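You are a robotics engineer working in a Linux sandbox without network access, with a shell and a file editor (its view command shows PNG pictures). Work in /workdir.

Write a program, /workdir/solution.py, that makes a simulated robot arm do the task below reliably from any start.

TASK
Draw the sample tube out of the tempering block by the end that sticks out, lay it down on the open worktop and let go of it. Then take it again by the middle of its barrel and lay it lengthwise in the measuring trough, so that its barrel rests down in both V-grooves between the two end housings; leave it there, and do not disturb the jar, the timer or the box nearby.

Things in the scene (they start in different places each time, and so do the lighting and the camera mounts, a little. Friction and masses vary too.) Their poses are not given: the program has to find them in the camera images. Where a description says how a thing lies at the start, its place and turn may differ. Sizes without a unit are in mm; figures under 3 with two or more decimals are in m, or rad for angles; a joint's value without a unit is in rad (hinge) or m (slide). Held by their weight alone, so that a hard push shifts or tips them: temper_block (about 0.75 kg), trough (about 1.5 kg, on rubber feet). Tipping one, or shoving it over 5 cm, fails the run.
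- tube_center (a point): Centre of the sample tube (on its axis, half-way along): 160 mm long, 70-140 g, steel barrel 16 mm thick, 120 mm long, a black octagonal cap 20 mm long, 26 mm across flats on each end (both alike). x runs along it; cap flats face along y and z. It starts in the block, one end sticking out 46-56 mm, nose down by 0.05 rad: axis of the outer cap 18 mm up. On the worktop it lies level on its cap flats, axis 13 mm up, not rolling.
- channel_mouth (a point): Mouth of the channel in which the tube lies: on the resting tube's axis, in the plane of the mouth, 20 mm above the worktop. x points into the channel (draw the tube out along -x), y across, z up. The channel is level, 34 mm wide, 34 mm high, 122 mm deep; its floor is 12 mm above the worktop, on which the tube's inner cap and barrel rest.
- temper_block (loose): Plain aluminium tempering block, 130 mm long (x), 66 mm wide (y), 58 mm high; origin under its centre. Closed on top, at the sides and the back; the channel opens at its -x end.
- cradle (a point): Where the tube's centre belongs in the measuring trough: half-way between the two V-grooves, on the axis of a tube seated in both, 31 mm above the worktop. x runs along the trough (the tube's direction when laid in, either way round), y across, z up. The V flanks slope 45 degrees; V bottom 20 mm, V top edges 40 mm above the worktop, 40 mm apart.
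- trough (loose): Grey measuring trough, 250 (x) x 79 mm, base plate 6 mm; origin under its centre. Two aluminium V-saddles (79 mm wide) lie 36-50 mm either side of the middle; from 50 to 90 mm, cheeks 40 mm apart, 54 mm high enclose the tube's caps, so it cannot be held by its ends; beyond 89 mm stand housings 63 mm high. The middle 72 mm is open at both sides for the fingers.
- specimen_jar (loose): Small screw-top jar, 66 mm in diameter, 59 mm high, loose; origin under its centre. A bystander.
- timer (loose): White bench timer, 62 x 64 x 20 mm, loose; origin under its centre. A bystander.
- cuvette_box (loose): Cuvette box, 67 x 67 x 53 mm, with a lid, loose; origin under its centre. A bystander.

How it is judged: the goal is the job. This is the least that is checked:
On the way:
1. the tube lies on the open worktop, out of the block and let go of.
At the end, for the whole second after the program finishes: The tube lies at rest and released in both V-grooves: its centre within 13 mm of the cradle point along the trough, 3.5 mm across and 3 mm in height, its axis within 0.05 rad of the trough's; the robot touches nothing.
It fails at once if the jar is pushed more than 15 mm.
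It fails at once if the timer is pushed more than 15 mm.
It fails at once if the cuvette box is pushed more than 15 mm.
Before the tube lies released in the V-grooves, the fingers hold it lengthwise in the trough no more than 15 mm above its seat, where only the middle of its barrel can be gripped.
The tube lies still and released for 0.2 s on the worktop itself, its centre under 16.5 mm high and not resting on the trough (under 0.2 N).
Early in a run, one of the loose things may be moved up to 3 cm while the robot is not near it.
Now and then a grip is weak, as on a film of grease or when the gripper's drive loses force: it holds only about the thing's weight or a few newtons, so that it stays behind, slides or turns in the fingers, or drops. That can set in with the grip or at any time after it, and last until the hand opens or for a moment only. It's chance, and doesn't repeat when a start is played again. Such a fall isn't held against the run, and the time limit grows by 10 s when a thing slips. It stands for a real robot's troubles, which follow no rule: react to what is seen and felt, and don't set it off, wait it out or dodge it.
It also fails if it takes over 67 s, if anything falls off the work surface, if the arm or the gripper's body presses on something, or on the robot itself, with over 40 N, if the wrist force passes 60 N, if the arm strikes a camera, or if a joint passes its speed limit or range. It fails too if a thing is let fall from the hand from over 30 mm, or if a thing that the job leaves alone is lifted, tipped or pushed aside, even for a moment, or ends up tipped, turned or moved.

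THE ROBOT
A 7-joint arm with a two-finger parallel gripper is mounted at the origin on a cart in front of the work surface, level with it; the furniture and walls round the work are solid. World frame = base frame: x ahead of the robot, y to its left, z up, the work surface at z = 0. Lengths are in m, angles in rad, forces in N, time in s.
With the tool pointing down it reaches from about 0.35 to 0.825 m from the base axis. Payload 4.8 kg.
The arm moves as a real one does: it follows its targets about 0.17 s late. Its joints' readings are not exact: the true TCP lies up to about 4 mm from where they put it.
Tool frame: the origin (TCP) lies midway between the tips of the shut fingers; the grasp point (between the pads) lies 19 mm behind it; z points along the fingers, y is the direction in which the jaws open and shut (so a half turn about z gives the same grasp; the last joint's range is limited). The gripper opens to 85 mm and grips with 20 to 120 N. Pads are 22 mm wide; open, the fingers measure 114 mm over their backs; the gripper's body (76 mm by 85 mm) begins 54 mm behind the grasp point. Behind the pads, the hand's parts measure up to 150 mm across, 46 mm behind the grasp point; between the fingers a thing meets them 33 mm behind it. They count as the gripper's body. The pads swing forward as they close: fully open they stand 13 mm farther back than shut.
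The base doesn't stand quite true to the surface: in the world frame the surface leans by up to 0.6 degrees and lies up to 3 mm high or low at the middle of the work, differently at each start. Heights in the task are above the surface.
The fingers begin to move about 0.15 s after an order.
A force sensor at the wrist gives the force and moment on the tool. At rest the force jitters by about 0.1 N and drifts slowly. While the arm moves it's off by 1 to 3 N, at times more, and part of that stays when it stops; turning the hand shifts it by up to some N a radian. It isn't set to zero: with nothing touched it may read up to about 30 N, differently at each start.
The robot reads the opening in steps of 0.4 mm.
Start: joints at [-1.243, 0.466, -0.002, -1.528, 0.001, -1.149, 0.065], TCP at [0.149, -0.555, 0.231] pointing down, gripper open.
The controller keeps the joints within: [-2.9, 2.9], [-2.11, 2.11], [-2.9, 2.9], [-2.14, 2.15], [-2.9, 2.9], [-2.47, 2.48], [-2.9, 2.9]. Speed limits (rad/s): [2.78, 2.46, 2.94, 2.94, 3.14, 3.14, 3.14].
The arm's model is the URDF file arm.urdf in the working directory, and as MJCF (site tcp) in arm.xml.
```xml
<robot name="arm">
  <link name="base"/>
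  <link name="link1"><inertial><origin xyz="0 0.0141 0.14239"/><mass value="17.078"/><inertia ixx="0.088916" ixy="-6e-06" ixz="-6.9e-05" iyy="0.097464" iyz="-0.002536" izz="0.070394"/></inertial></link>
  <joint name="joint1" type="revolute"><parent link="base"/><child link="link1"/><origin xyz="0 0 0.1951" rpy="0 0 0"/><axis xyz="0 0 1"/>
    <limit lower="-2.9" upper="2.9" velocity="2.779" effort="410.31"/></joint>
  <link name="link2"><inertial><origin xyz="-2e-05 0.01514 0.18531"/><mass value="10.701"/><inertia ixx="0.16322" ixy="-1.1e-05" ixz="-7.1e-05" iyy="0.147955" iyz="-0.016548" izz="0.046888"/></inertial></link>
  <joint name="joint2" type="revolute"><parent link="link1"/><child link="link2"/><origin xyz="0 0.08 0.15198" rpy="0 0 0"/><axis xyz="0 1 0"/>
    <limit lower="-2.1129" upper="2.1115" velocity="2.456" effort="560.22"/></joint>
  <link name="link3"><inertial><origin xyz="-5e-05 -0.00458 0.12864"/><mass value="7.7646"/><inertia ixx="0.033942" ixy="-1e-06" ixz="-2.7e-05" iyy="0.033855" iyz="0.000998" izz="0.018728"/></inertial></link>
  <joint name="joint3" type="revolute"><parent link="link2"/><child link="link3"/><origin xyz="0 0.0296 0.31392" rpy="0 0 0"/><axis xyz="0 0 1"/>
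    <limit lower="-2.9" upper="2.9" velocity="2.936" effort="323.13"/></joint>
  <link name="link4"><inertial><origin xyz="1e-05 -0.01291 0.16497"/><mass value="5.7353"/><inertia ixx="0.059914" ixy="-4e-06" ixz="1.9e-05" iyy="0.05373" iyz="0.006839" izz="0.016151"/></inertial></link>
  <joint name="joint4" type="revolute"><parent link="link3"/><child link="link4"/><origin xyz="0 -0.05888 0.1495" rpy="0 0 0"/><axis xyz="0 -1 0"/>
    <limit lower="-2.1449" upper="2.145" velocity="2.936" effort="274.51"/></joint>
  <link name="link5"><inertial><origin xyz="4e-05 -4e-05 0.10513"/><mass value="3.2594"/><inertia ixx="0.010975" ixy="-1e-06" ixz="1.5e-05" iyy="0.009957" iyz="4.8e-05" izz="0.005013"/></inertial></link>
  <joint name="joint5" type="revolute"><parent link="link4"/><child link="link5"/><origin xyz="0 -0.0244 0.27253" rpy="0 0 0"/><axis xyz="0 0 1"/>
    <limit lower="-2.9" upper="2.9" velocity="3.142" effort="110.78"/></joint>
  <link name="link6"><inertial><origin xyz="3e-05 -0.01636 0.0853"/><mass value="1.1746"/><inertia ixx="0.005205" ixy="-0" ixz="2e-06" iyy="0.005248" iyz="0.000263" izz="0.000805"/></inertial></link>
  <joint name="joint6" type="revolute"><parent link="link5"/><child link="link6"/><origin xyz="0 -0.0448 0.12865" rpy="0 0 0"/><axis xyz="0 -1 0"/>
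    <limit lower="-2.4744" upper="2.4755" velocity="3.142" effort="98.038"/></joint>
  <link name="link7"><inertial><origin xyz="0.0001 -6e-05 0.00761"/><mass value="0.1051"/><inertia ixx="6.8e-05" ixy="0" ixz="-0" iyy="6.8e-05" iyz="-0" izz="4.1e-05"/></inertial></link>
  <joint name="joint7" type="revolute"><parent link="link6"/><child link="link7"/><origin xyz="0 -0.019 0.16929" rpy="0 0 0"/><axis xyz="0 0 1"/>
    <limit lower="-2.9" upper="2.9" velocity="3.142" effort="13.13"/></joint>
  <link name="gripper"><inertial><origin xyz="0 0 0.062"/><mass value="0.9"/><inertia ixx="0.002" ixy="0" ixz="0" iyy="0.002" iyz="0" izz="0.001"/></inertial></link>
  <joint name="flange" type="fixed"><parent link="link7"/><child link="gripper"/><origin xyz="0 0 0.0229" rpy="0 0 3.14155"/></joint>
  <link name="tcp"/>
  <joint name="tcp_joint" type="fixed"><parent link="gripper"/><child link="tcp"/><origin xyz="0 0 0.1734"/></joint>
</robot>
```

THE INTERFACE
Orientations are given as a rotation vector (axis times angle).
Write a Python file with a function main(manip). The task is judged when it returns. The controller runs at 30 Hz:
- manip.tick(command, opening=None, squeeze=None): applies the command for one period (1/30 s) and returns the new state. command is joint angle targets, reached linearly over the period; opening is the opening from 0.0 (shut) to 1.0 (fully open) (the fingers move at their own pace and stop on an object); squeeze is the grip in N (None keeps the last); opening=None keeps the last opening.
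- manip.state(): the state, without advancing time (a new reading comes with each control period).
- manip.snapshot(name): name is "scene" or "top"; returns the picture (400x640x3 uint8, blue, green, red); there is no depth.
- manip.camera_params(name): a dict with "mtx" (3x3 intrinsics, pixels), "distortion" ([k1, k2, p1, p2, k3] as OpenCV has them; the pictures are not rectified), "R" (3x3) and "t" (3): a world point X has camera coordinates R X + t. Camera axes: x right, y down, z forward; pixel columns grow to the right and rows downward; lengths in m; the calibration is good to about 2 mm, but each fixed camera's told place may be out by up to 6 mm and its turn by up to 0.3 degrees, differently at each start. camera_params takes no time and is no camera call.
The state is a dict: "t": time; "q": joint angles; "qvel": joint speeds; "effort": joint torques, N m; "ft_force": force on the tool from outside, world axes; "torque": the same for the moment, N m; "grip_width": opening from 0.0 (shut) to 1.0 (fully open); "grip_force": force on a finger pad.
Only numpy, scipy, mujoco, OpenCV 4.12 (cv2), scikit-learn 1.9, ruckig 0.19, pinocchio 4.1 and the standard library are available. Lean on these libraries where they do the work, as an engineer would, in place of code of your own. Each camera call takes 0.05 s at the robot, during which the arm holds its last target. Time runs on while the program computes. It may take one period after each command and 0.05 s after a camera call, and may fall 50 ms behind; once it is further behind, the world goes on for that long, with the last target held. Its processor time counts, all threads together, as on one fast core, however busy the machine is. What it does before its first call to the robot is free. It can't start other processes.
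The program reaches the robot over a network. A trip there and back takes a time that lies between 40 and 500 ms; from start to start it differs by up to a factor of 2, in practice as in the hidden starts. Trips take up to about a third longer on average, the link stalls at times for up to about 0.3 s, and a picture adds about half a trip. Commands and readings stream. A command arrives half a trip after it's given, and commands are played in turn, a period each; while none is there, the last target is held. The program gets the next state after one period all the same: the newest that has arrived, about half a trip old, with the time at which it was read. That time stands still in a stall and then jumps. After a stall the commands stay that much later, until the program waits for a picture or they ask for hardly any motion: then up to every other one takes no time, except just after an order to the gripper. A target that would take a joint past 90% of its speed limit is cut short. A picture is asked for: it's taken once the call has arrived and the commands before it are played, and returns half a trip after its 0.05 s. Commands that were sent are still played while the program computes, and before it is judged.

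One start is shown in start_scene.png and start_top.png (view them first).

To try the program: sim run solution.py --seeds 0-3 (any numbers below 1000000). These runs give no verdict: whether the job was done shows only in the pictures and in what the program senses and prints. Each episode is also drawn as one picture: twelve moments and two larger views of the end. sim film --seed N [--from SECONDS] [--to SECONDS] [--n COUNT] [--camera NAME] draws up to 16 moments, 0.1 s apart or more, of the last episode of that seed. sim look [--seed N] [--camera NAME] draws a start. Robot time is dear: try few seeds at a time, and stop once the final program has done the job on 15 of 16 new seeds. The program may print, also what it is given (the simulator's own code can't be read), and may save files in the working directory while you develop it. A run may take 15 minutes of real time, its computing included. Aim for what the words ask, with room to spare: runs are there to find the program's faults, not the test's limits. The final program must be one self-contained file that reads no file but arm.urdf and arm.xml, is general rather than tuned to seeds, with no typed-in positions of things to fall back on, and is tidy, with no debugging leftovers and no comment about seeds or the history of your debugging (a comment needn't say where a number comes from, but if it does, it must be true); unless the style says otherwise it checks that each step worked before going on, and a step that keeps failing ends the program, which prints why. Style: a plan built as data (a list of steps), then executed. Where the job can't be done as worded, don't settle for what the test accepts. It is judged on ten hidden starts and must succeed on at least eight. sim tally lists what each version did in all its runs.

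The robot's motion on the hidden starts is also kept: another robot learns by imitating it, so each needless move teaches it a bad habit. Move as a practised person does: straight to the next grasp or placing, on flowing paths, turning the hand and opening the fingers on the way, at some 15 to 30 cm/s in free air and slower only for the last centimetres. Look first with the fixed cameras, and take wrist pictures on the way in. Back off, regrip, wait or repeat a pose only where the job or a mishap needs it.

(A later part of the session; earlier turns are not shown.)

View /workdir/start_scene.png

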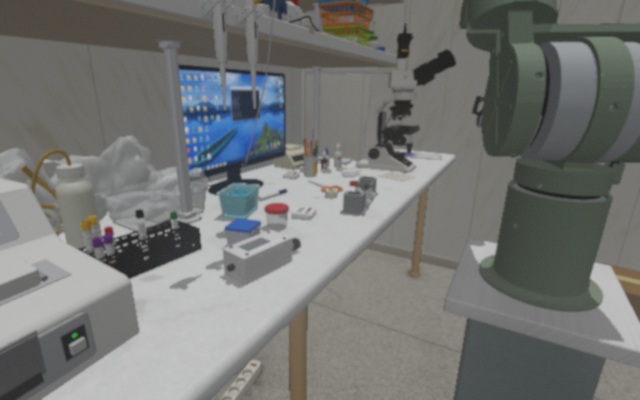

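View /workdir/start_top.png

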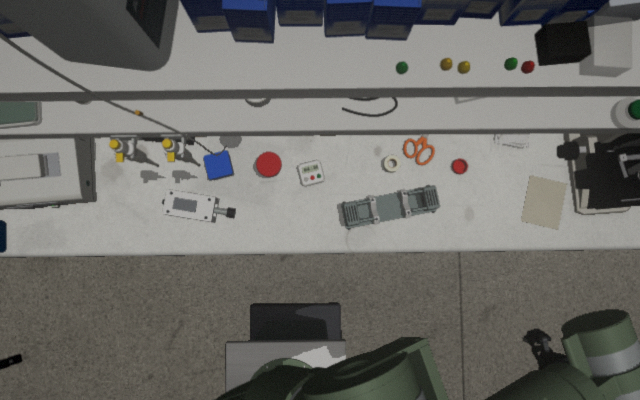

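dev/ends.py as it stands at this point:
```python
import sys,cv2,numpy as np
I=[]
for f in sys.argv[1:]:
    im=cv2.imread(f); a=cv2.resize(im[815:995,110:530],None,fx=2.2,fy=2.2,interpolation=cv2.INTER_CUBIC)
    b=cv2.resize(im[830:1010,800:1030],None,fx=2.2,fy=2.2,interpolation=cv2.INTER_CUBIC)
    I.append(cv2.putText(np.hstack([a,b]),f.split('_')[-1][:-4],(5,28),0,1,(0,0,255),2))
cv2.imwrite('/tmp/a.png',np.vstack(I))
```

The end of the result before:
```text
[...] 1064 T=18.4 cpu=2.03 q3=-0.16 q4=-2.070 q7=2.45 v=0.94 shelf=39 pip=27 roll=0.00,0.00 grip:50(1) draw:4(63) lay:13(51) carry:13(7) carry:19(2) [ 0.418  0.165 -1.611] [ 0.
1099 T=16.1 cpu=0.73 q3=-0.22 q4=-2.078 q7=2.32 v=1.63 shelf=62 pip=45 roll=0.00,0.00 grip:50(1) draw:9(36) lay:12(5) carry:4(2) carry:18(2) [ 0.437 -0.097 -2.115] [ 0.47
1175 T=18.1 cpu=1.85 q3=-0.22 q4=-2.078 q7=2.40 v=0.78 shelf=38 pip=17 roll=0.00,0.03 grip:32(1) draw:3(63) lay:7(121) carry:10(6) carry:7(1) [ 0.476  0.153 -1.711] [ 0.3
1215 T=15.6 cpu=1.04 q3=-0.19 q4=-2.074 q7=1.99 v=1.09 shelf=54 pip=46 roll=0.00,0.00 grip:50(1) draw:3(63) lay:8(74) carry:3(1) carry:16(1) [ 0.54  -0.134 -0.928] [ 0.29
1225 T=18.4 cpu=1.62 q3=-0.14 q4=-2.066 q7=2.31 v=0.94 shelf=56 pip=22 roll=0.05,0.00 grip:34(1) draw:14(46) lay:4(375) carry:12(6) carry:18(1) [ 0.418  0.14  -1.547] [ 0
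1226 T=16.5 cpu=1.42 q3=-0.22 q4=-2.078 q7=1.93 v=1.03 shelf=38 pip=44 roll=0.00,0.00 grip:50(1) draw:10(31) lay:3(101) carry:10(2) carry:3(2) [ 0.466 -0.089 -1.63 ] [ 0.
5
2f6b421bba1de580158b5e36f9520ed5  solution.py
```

```bash
cd /workdir && sim run solution.py --seeds 300-305 | grep -v drawn; python dev/ends.py $(ls pics/film_*_30[0-5].png | sort -t_ -k3)
```

View /tmp/a.png

```text
seed 300: ran (18.94 s, 0.37 s of it while the program computed)
  peaks (forces smoothed over 0.04 s; joint_speed as a share of its limit): {'wrist_N': 8.54, 'joint_speed': 0.42}
  printed:
    The tube lies in the V-grooves.
seed 301: ran (18.31 s, 0.28 s of it while the program computed)
  peaks (forces smoothed over 0.04 s; joint_speed as a share of its limit): {'wrist_N': 7.31, 'joint_speed': 0.37}
  printed:
    The tube lies in the V-grooves.
seed 302: ran (19.25 s, 0.42 s of it while the program computed)
  peaks (forces smoothed over 0.04 s; joint_speed as a share of its limit): {'wrist_N': 5.98, 'joint_speed': 0.43}
  printed:
    The tube lies in the V-grooves.
seed 303: ran (23.21 s, 0.42 s of it while the program computed)
  peaks (forces smoothed over 0.04 s; joint_speed as a share of its limit): {'wrist_N': 10.28, 'joint_speed': 0.42}
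  printed:
    lay_in_trough: the tube slipped out of the fingers
    The tube lies in the V-grooves.
seed 304: ran (18.64 s, 0.34 s of it while the program computed)
  peaks (forces smoothed over 0.04 s; joint_speed as a share of its limit): {'wrist_N': 9.25, 'joint_speed': 0.4}
  printed:
    The tube lies in the V-grooves.
seed 305: ran (18.65 s, 0.24 s of it while the program computed)
  peaks (forces smoothed over 0.04 s; joint_speed as a share of its limit): {'wrist_N': 5.76, 'joint_speed': 0.46}
  printed:
    The tube lies in the V-grooves.
6 run
```

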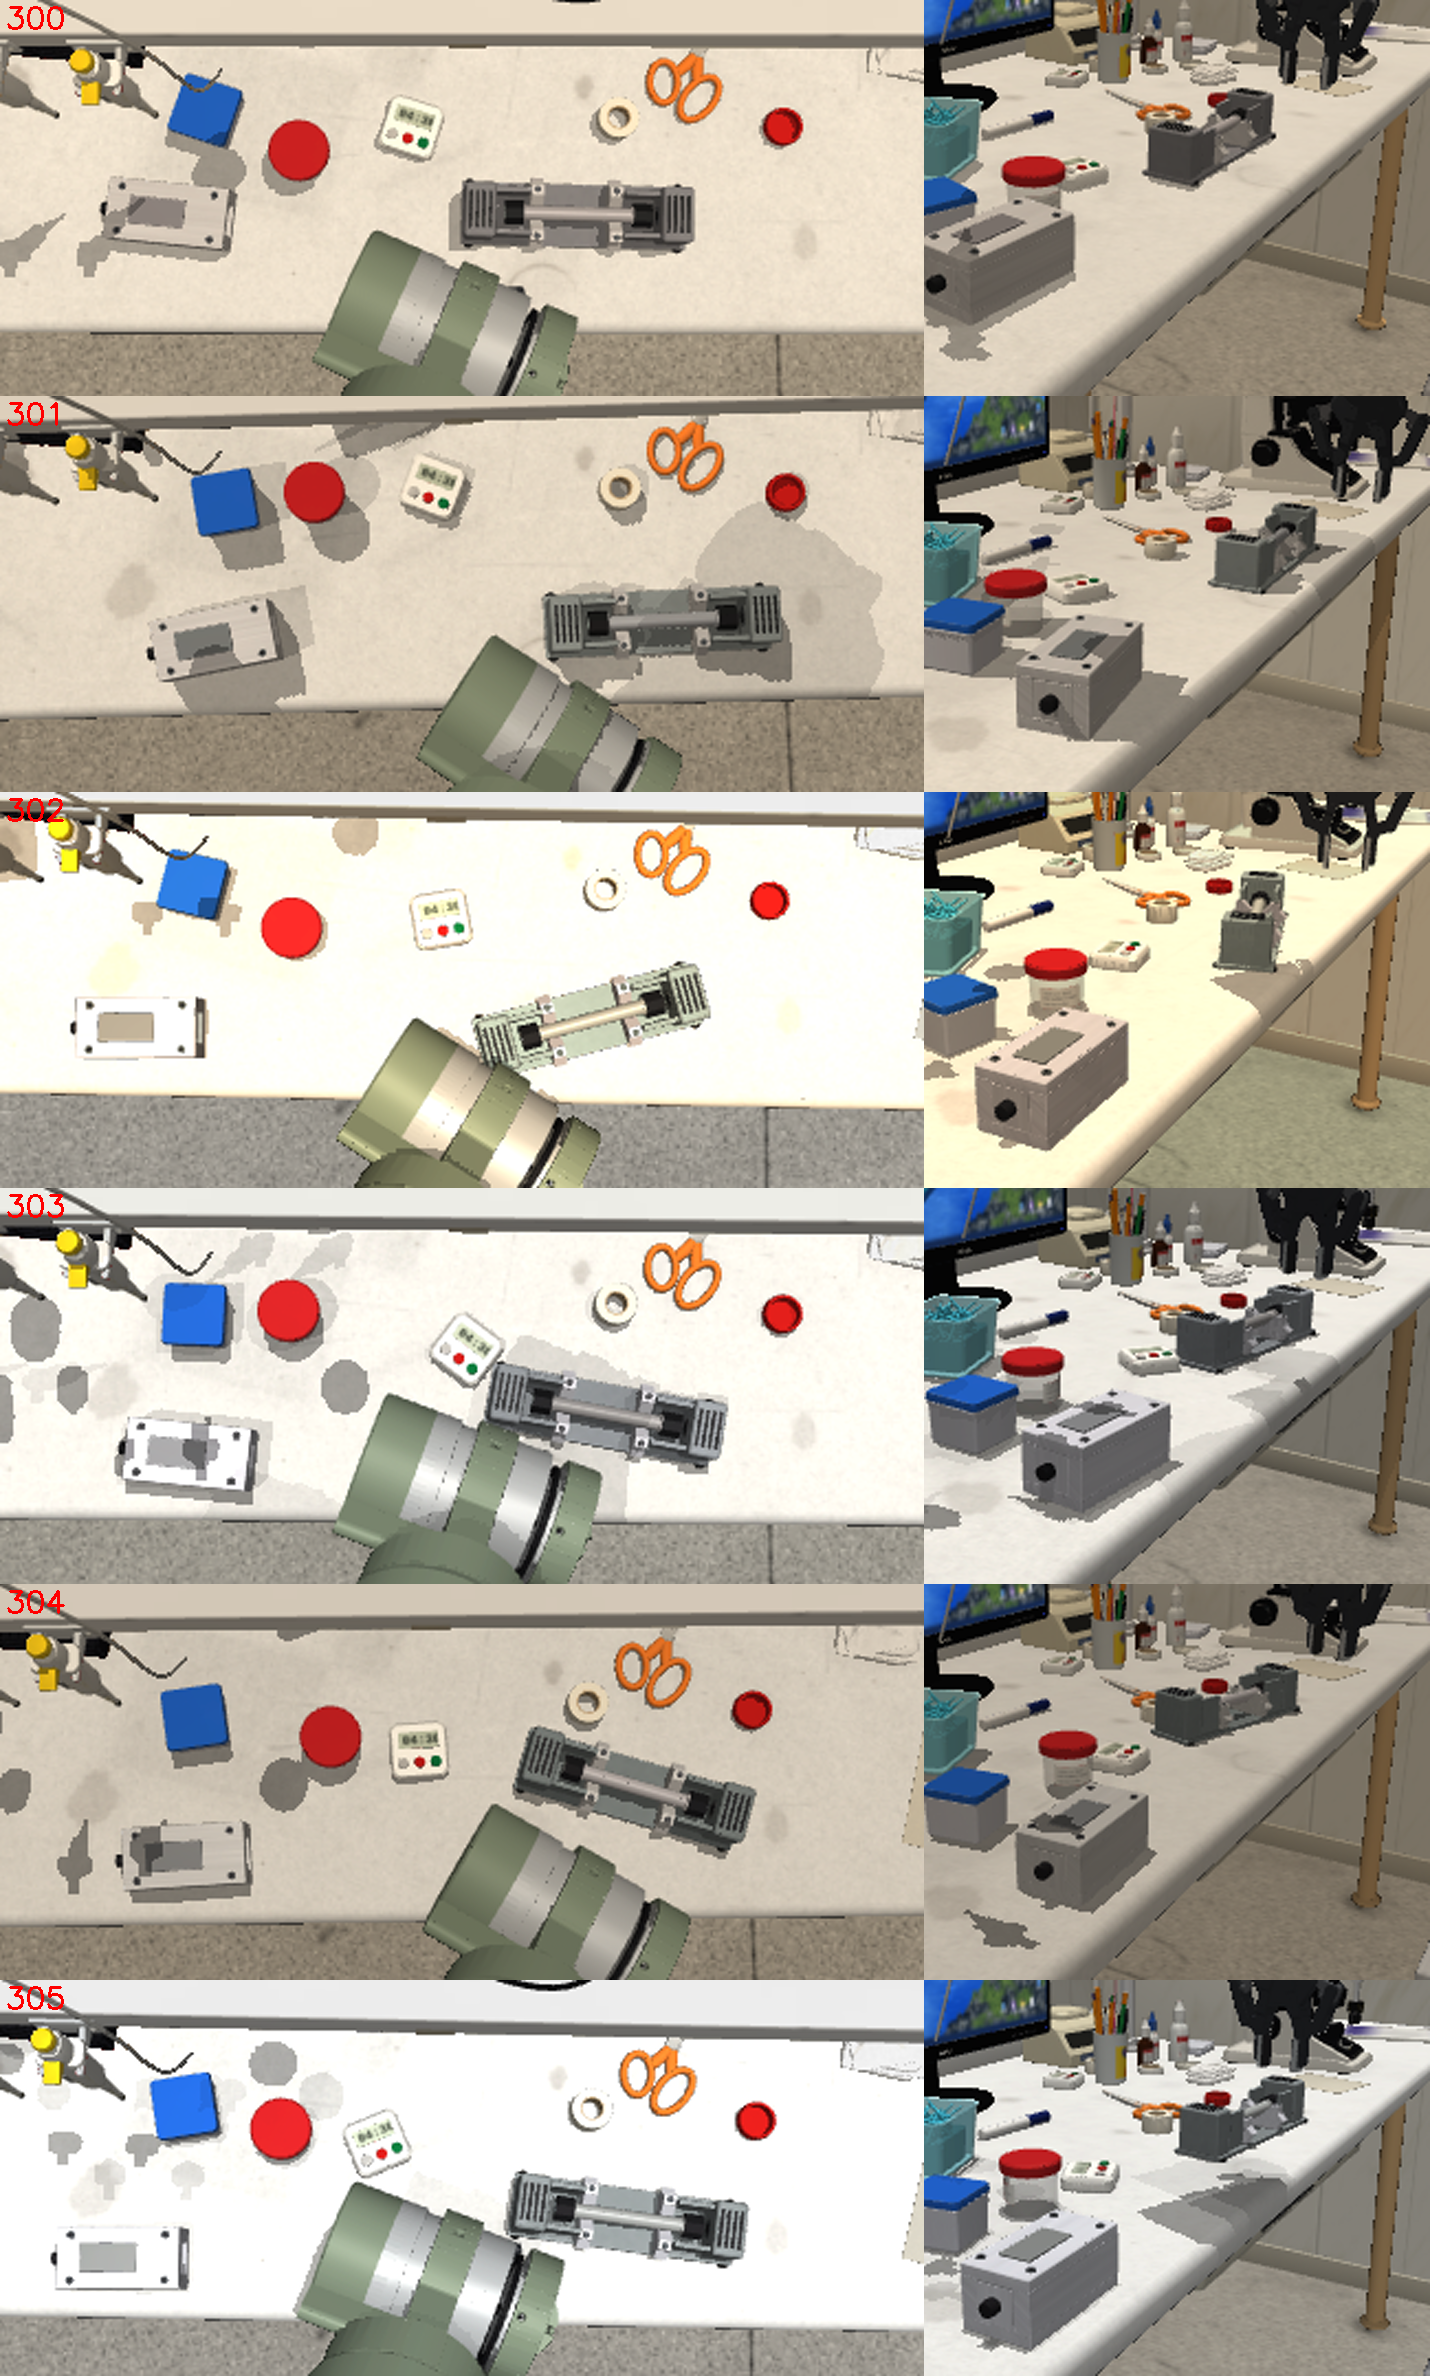

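```bash
cd /workdir && sim run solution.py --seeds 306-310 | grep -v drawn; python dev/ends.py $(ls pics/film_*_30[6-9].png pics/film_*_310.png | sort -t_ -k3)
```

View /tmp/a.png

```text
seed 306: ran (19.77 s, 0.41 s of it while the program computed)
  peaks (forces smoothed over 0.04 s; joint_speed as a share of its limit): {'wrist_N': 8.44, 'joint_speed': 0.36}
  printed:
    The tube lies in the V-grooves.
seed 307: ran (19.1 s, 0.47 s of it while the program computed)
  peaks (forces smoothed over 0.04 s; joint_speed as a share of its limit): {'wrist_N': 5.15, 'joint_speed': 0.3}
  printed:
    The tube lies in the V-grooves.
seed 308: ran (18.93 s, 0.48 s of it while the program computed)
  peaks (forces smoothed over 0.04 s; joint_speed as a share of its limit): {'wrist_N': 9.49, 'joint_speed': 0.44}
  printed:
    The tube lies in the V-grooves.
seed 309: ran (18.72 s, 0.42 s of it while the program computed)
  peaks (forces smoothed over 0.04 s; joint_speed as a share of its limit): {'wrist_N': 8.34, 'joint_speed': 0.36}
  printed:
    The tube lies in the V-grooves.
seed 310: ran (18.41 s, 0.26 s of it while the program computed)
  peaks (forces smoothed over 0.04 s; joint_speed as a share of its limit): {'wrist_N': 5.03, 'joint_speed': 0.43}
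  printed:
    The tube lies in the V-grooves.
5 run
```

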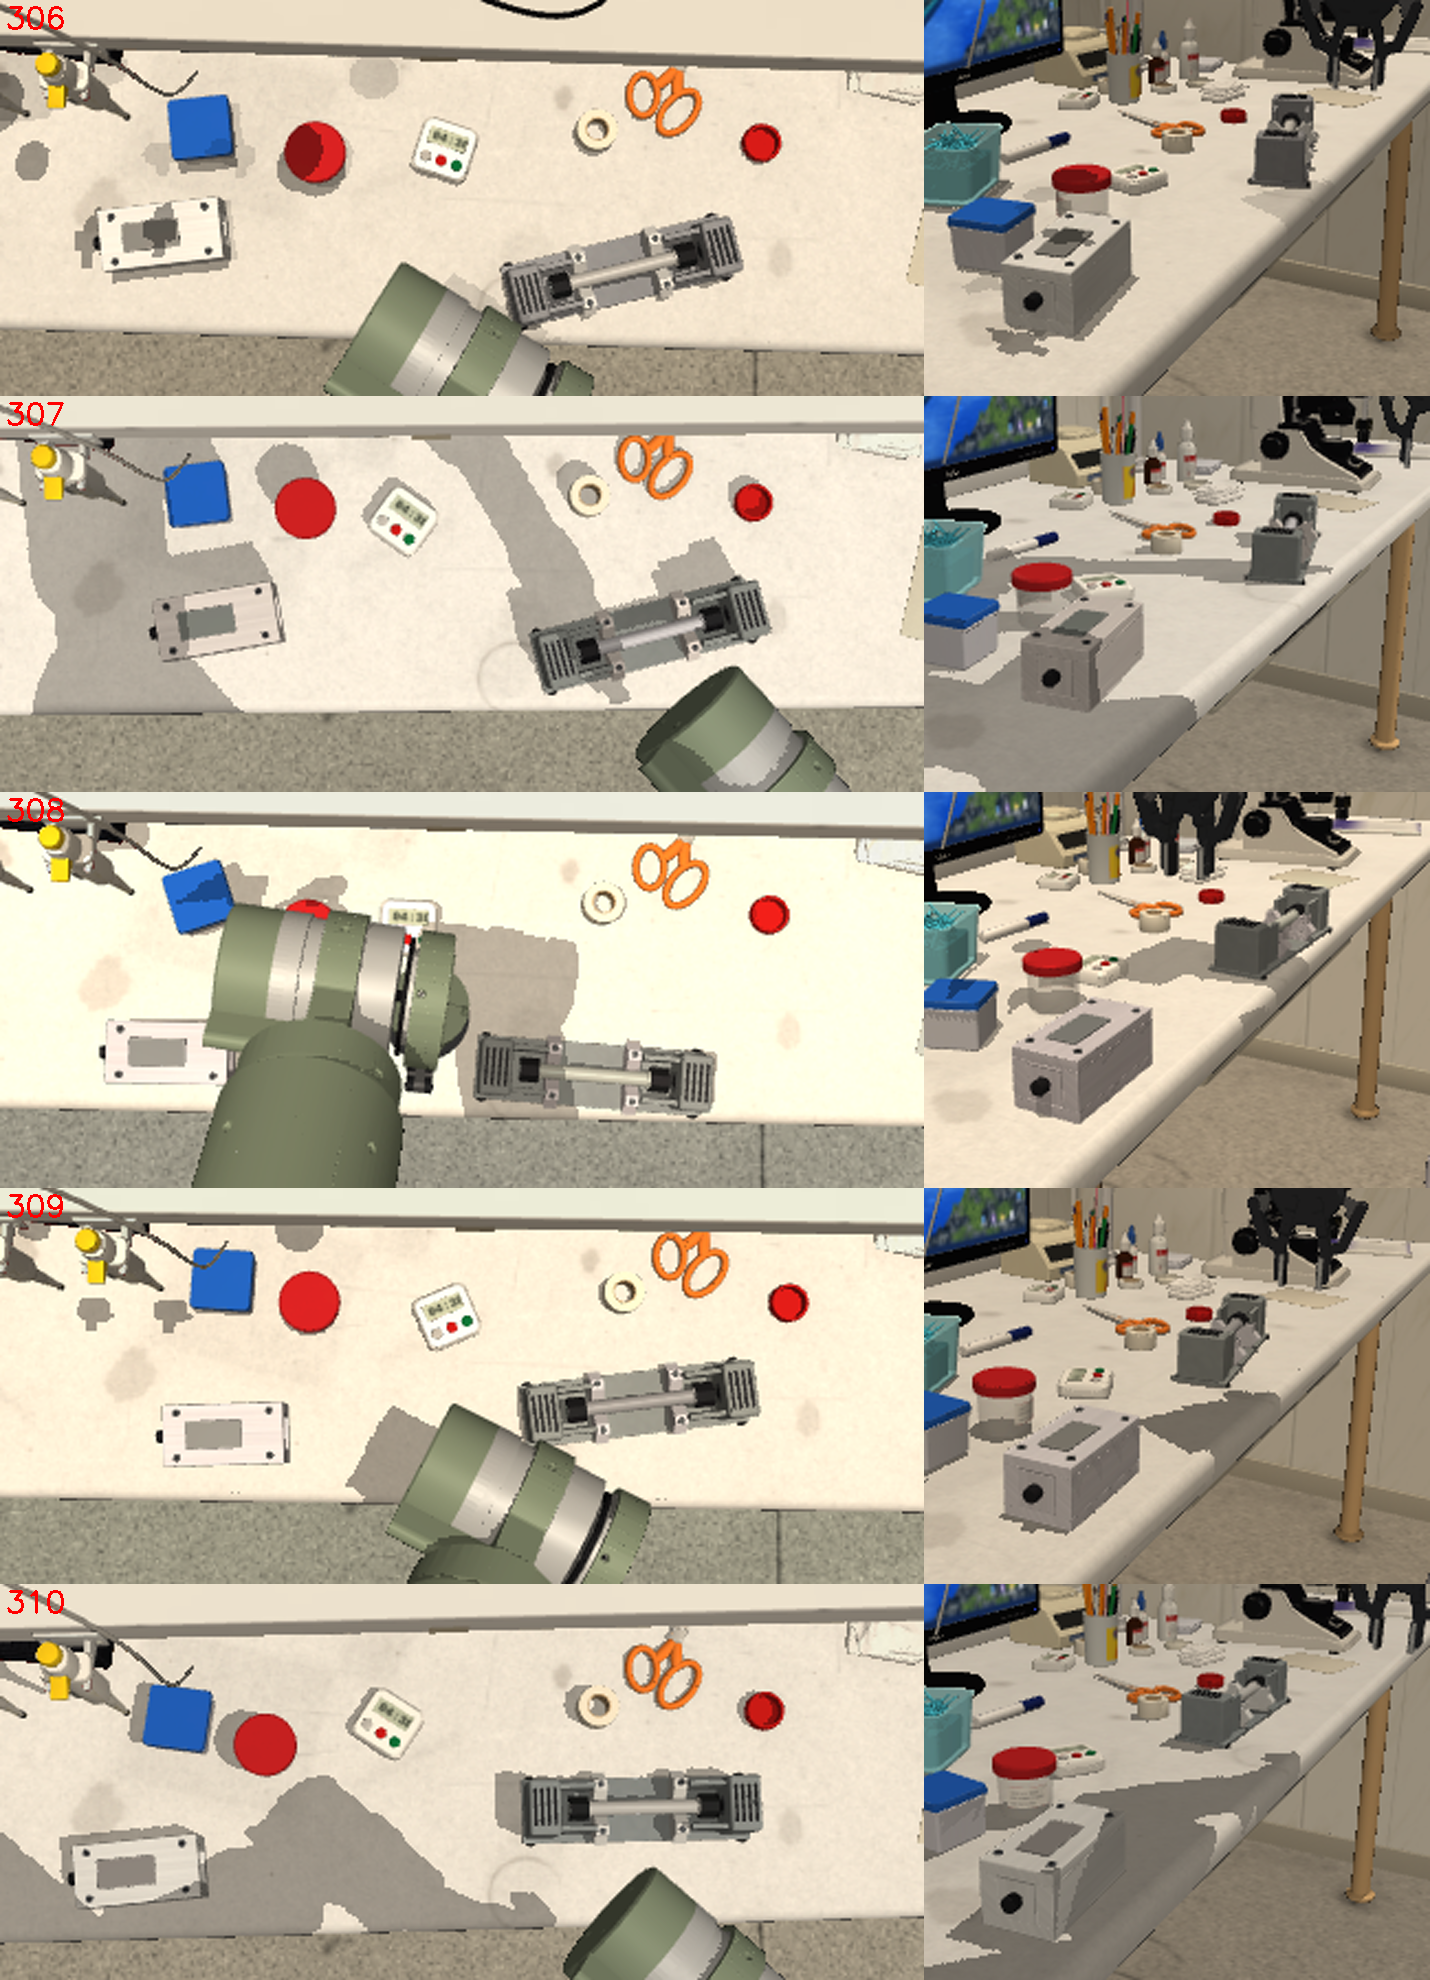

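```bash
cd /workdir && sim run solution.py --seeds 311-315 | grep -v drawn; python dev/ends.py $(ls pics/film_*_31[1-5].png | sort -t_ -k3); sim tally; md5sum solution.py
```

View /tmp/a.png

```text
seed 311: ran (19.97 s, 0.59 s of it while the program computed)
  peaks (forces smoothed over 0.04 s; joint_speed as a share of its limit): {'wrist_N': 7.91, 'joint_speed': 0.36}
  printed:
    The tube lies in the V-grooves.
seed 312: ran (20.43 s, 0.43 s of it while the program computed)
  peaks (forces smoothed over 0.04 s; joint_speed as a share of its limit): {'wrist_N': 8.57, 'joint_speed': 0.57}
  printed:
    The tube lies in the V-grooves.
seed 313: ran (18.93 s, 0.58 s of it while the program computed)
  peaks (forces smoothed over 0.04 s; joint_speed as a share of its limit): {'wrist_N': 8.66, 'joint_speed': 0.43}
  printed:
    The tube lies in the V-grooves.
seed 314: ran (19.13 s, 0.34 s of it while the program computed)
  peaks (forces smoothed over 0.04 s; joint_speed as a share of its limit): {'wrist_N': 7.4, 'joint_speed': 0.36}
  printed:
    The tube lies in the V-grooves.
seed 315: ran (19.03 s, 0.42 s of it while the program computed)
  peaks (forces smoothed over 0.04 s; joint_speed as a share of its limit): {'wrist_N': 8.5, 'joint_speed': 0.33}
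  printed:
    The tube lies in the V-grooves.
5 run
versions 1-7: 13 runs
version 8, dev/x.py: 1 runs, on seeds 33; peak wrist force 9 N, highest fall 602 mm, largest shift of a thing to be left alone 0 mm
version 9, dev/x.py: 1 runs, on seeds 7; peak wrist force 5 N, highest fall 0 mm, largest shift of a thing to be left alone 0 mm
version 10, dev/x.py: 1 runs, on seeds 18; peak wrist force 10 N, highest fall 43 mm, largest shift of a thing to be left alone 0 mm
version 11, dev/x.py: 1 runs, on seeds 7; peak wrist force 68 N, highest fall 30 mm, largest shift of a thing to be left alone 0 mm
version 12, dev/x.py: 1 runs, on seeds 25; peak wrist force 13 N, highest fall 28 mm, largest shift of a thing to be left alone 0 mm
version 13, solution.py: 10 runs, on seeds 100-109; peak wrist force 33 N, highest fall 1 mm, largest shift of a thing to be left alone 0 mm
version 14, dev/x.py: 1 runs, on seeds 105; peak wrist force 6 N, highest fall 0 mm, largest shift of a thing to be left alone 0 mm
version 15, dev/x.py: 2 runs, on seeds 7,106; peak wrist force 50 N, highest fall 0 mm, largest shift of a thing to be left alone 0 mm
version 16, solution.py: 10 runs, on seeds 200-209; peak wrist force 14 N, highest fall 1 mm, largest shift of a thing to be left alone 0 mm
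version 17, dev/x.py: 1 runs, on seeds 205; peak wrist force 4 N, highest fall 0 mm, largest shift of a thing to be left alone 0 mm
version 18, dev/x.py: 1 runs, on seeds 205; peak wrist force 12 N, highest fall 0 mm, largest shift of a thing to be left alone 0 mm
version 19, solution.py as it stands: 16 runs, on seeds 300-315; peak wrist force 10 N, highest fall 0 mm, largest shift of a thing to be left alone 3 mm
2f6b421bba1de580158b5e36f9520ed5  solution.py
```

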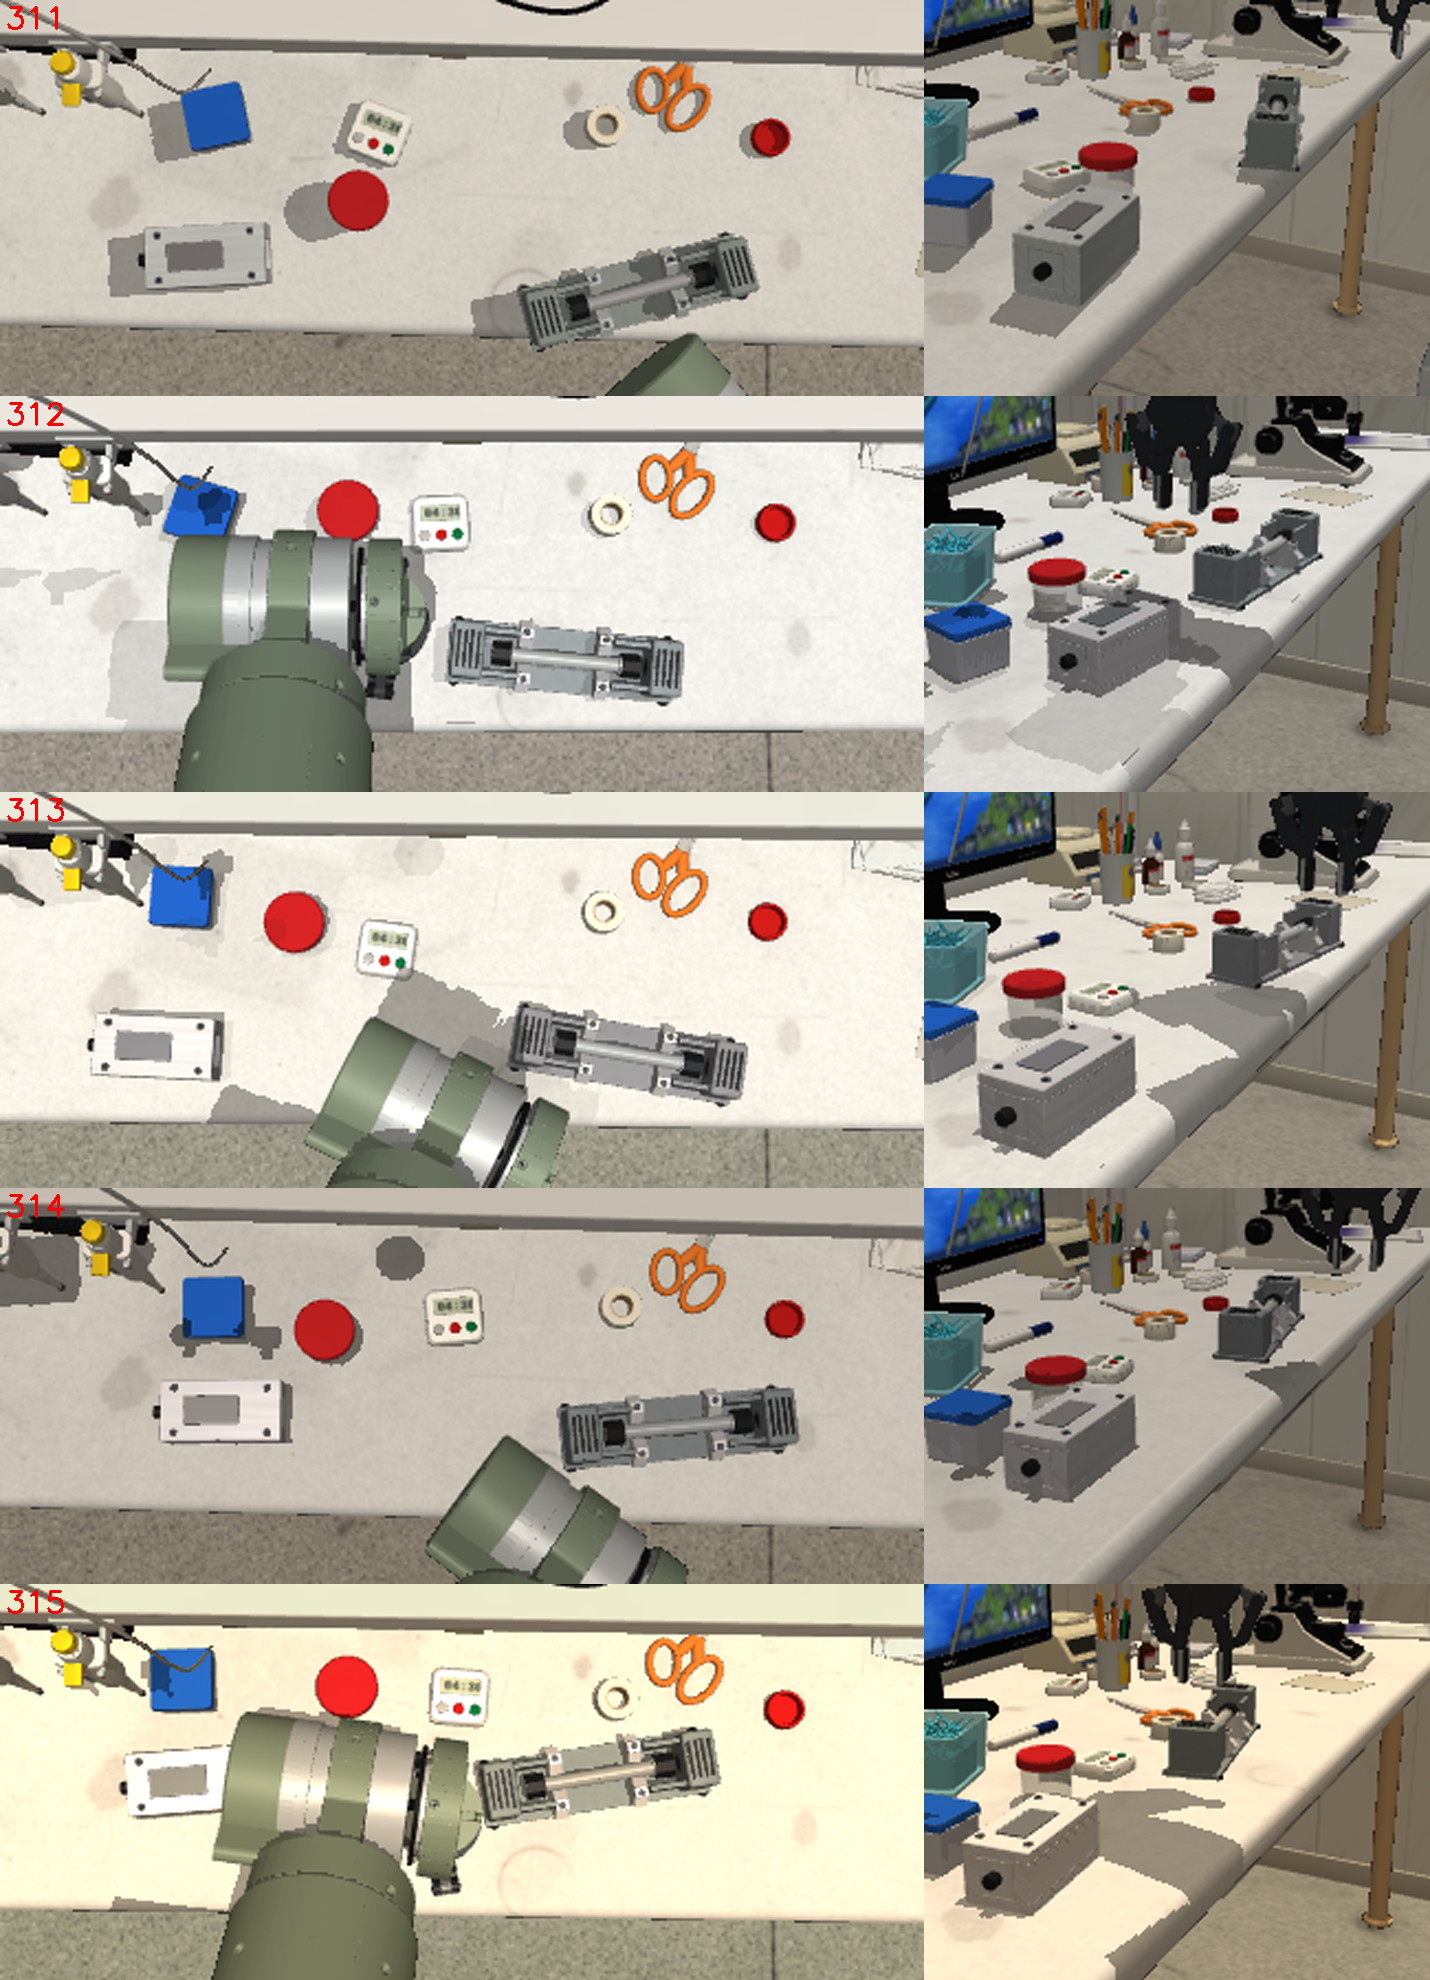

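```bash
cd /workdir && for s in 311 303; do sim film --seed $s --from 0 --to 19 --n 2 --camera top; done; python -c "
import cv2,glob
for f in sorted(glob.glob('pics/part_*_3*.png')): print(f,cv2.imread(f).shape)"
```

```text
picture: /workdir/pics/part_5_311.png
picture: /workdir/pics/part_6_303.png
pics/part_1_3.png (450, 1200, 3)
pics/part_2_33.png (675, 1200, 3)
pics/part_5_311.png (450, 1200, 3)
pics/part_6_303.png (450, 1200, 3)
```

```bash
cd /workdir && for s in 300 301 302 304 305 306 307 308 309 310 312 313 314 315; do sim film --seed $s --from 0 --to 18 --n 2 --camera top >/dev/null; done; python - <<'E'
import cv2,glob,numpy as np
I=[]
for s in range(300,316):
    f=sorted(glob.glob(f'pics/part_*_{s}.png'))[-1]; im=cv2.imread(f); a,b=im[160:280,150:370],im[160:280,750:970]
    d=cv2.convertScaleAbs(a.astype(np.float32)-b+64,alpha=2)
    I.append(cv2.putText(cv2.resize(d,None,fx=2.1,fy=2.1,interpolation=cv2.INTER_CUBIC),str(s),(3,22),0,.8,(0,0,255),2))
cv2.imwrite('/tmp/a.png',np.vstack([np.hstack(I[i:i+4]) for i in range(0,16,4)]))
E
```

View /tmp/a.png

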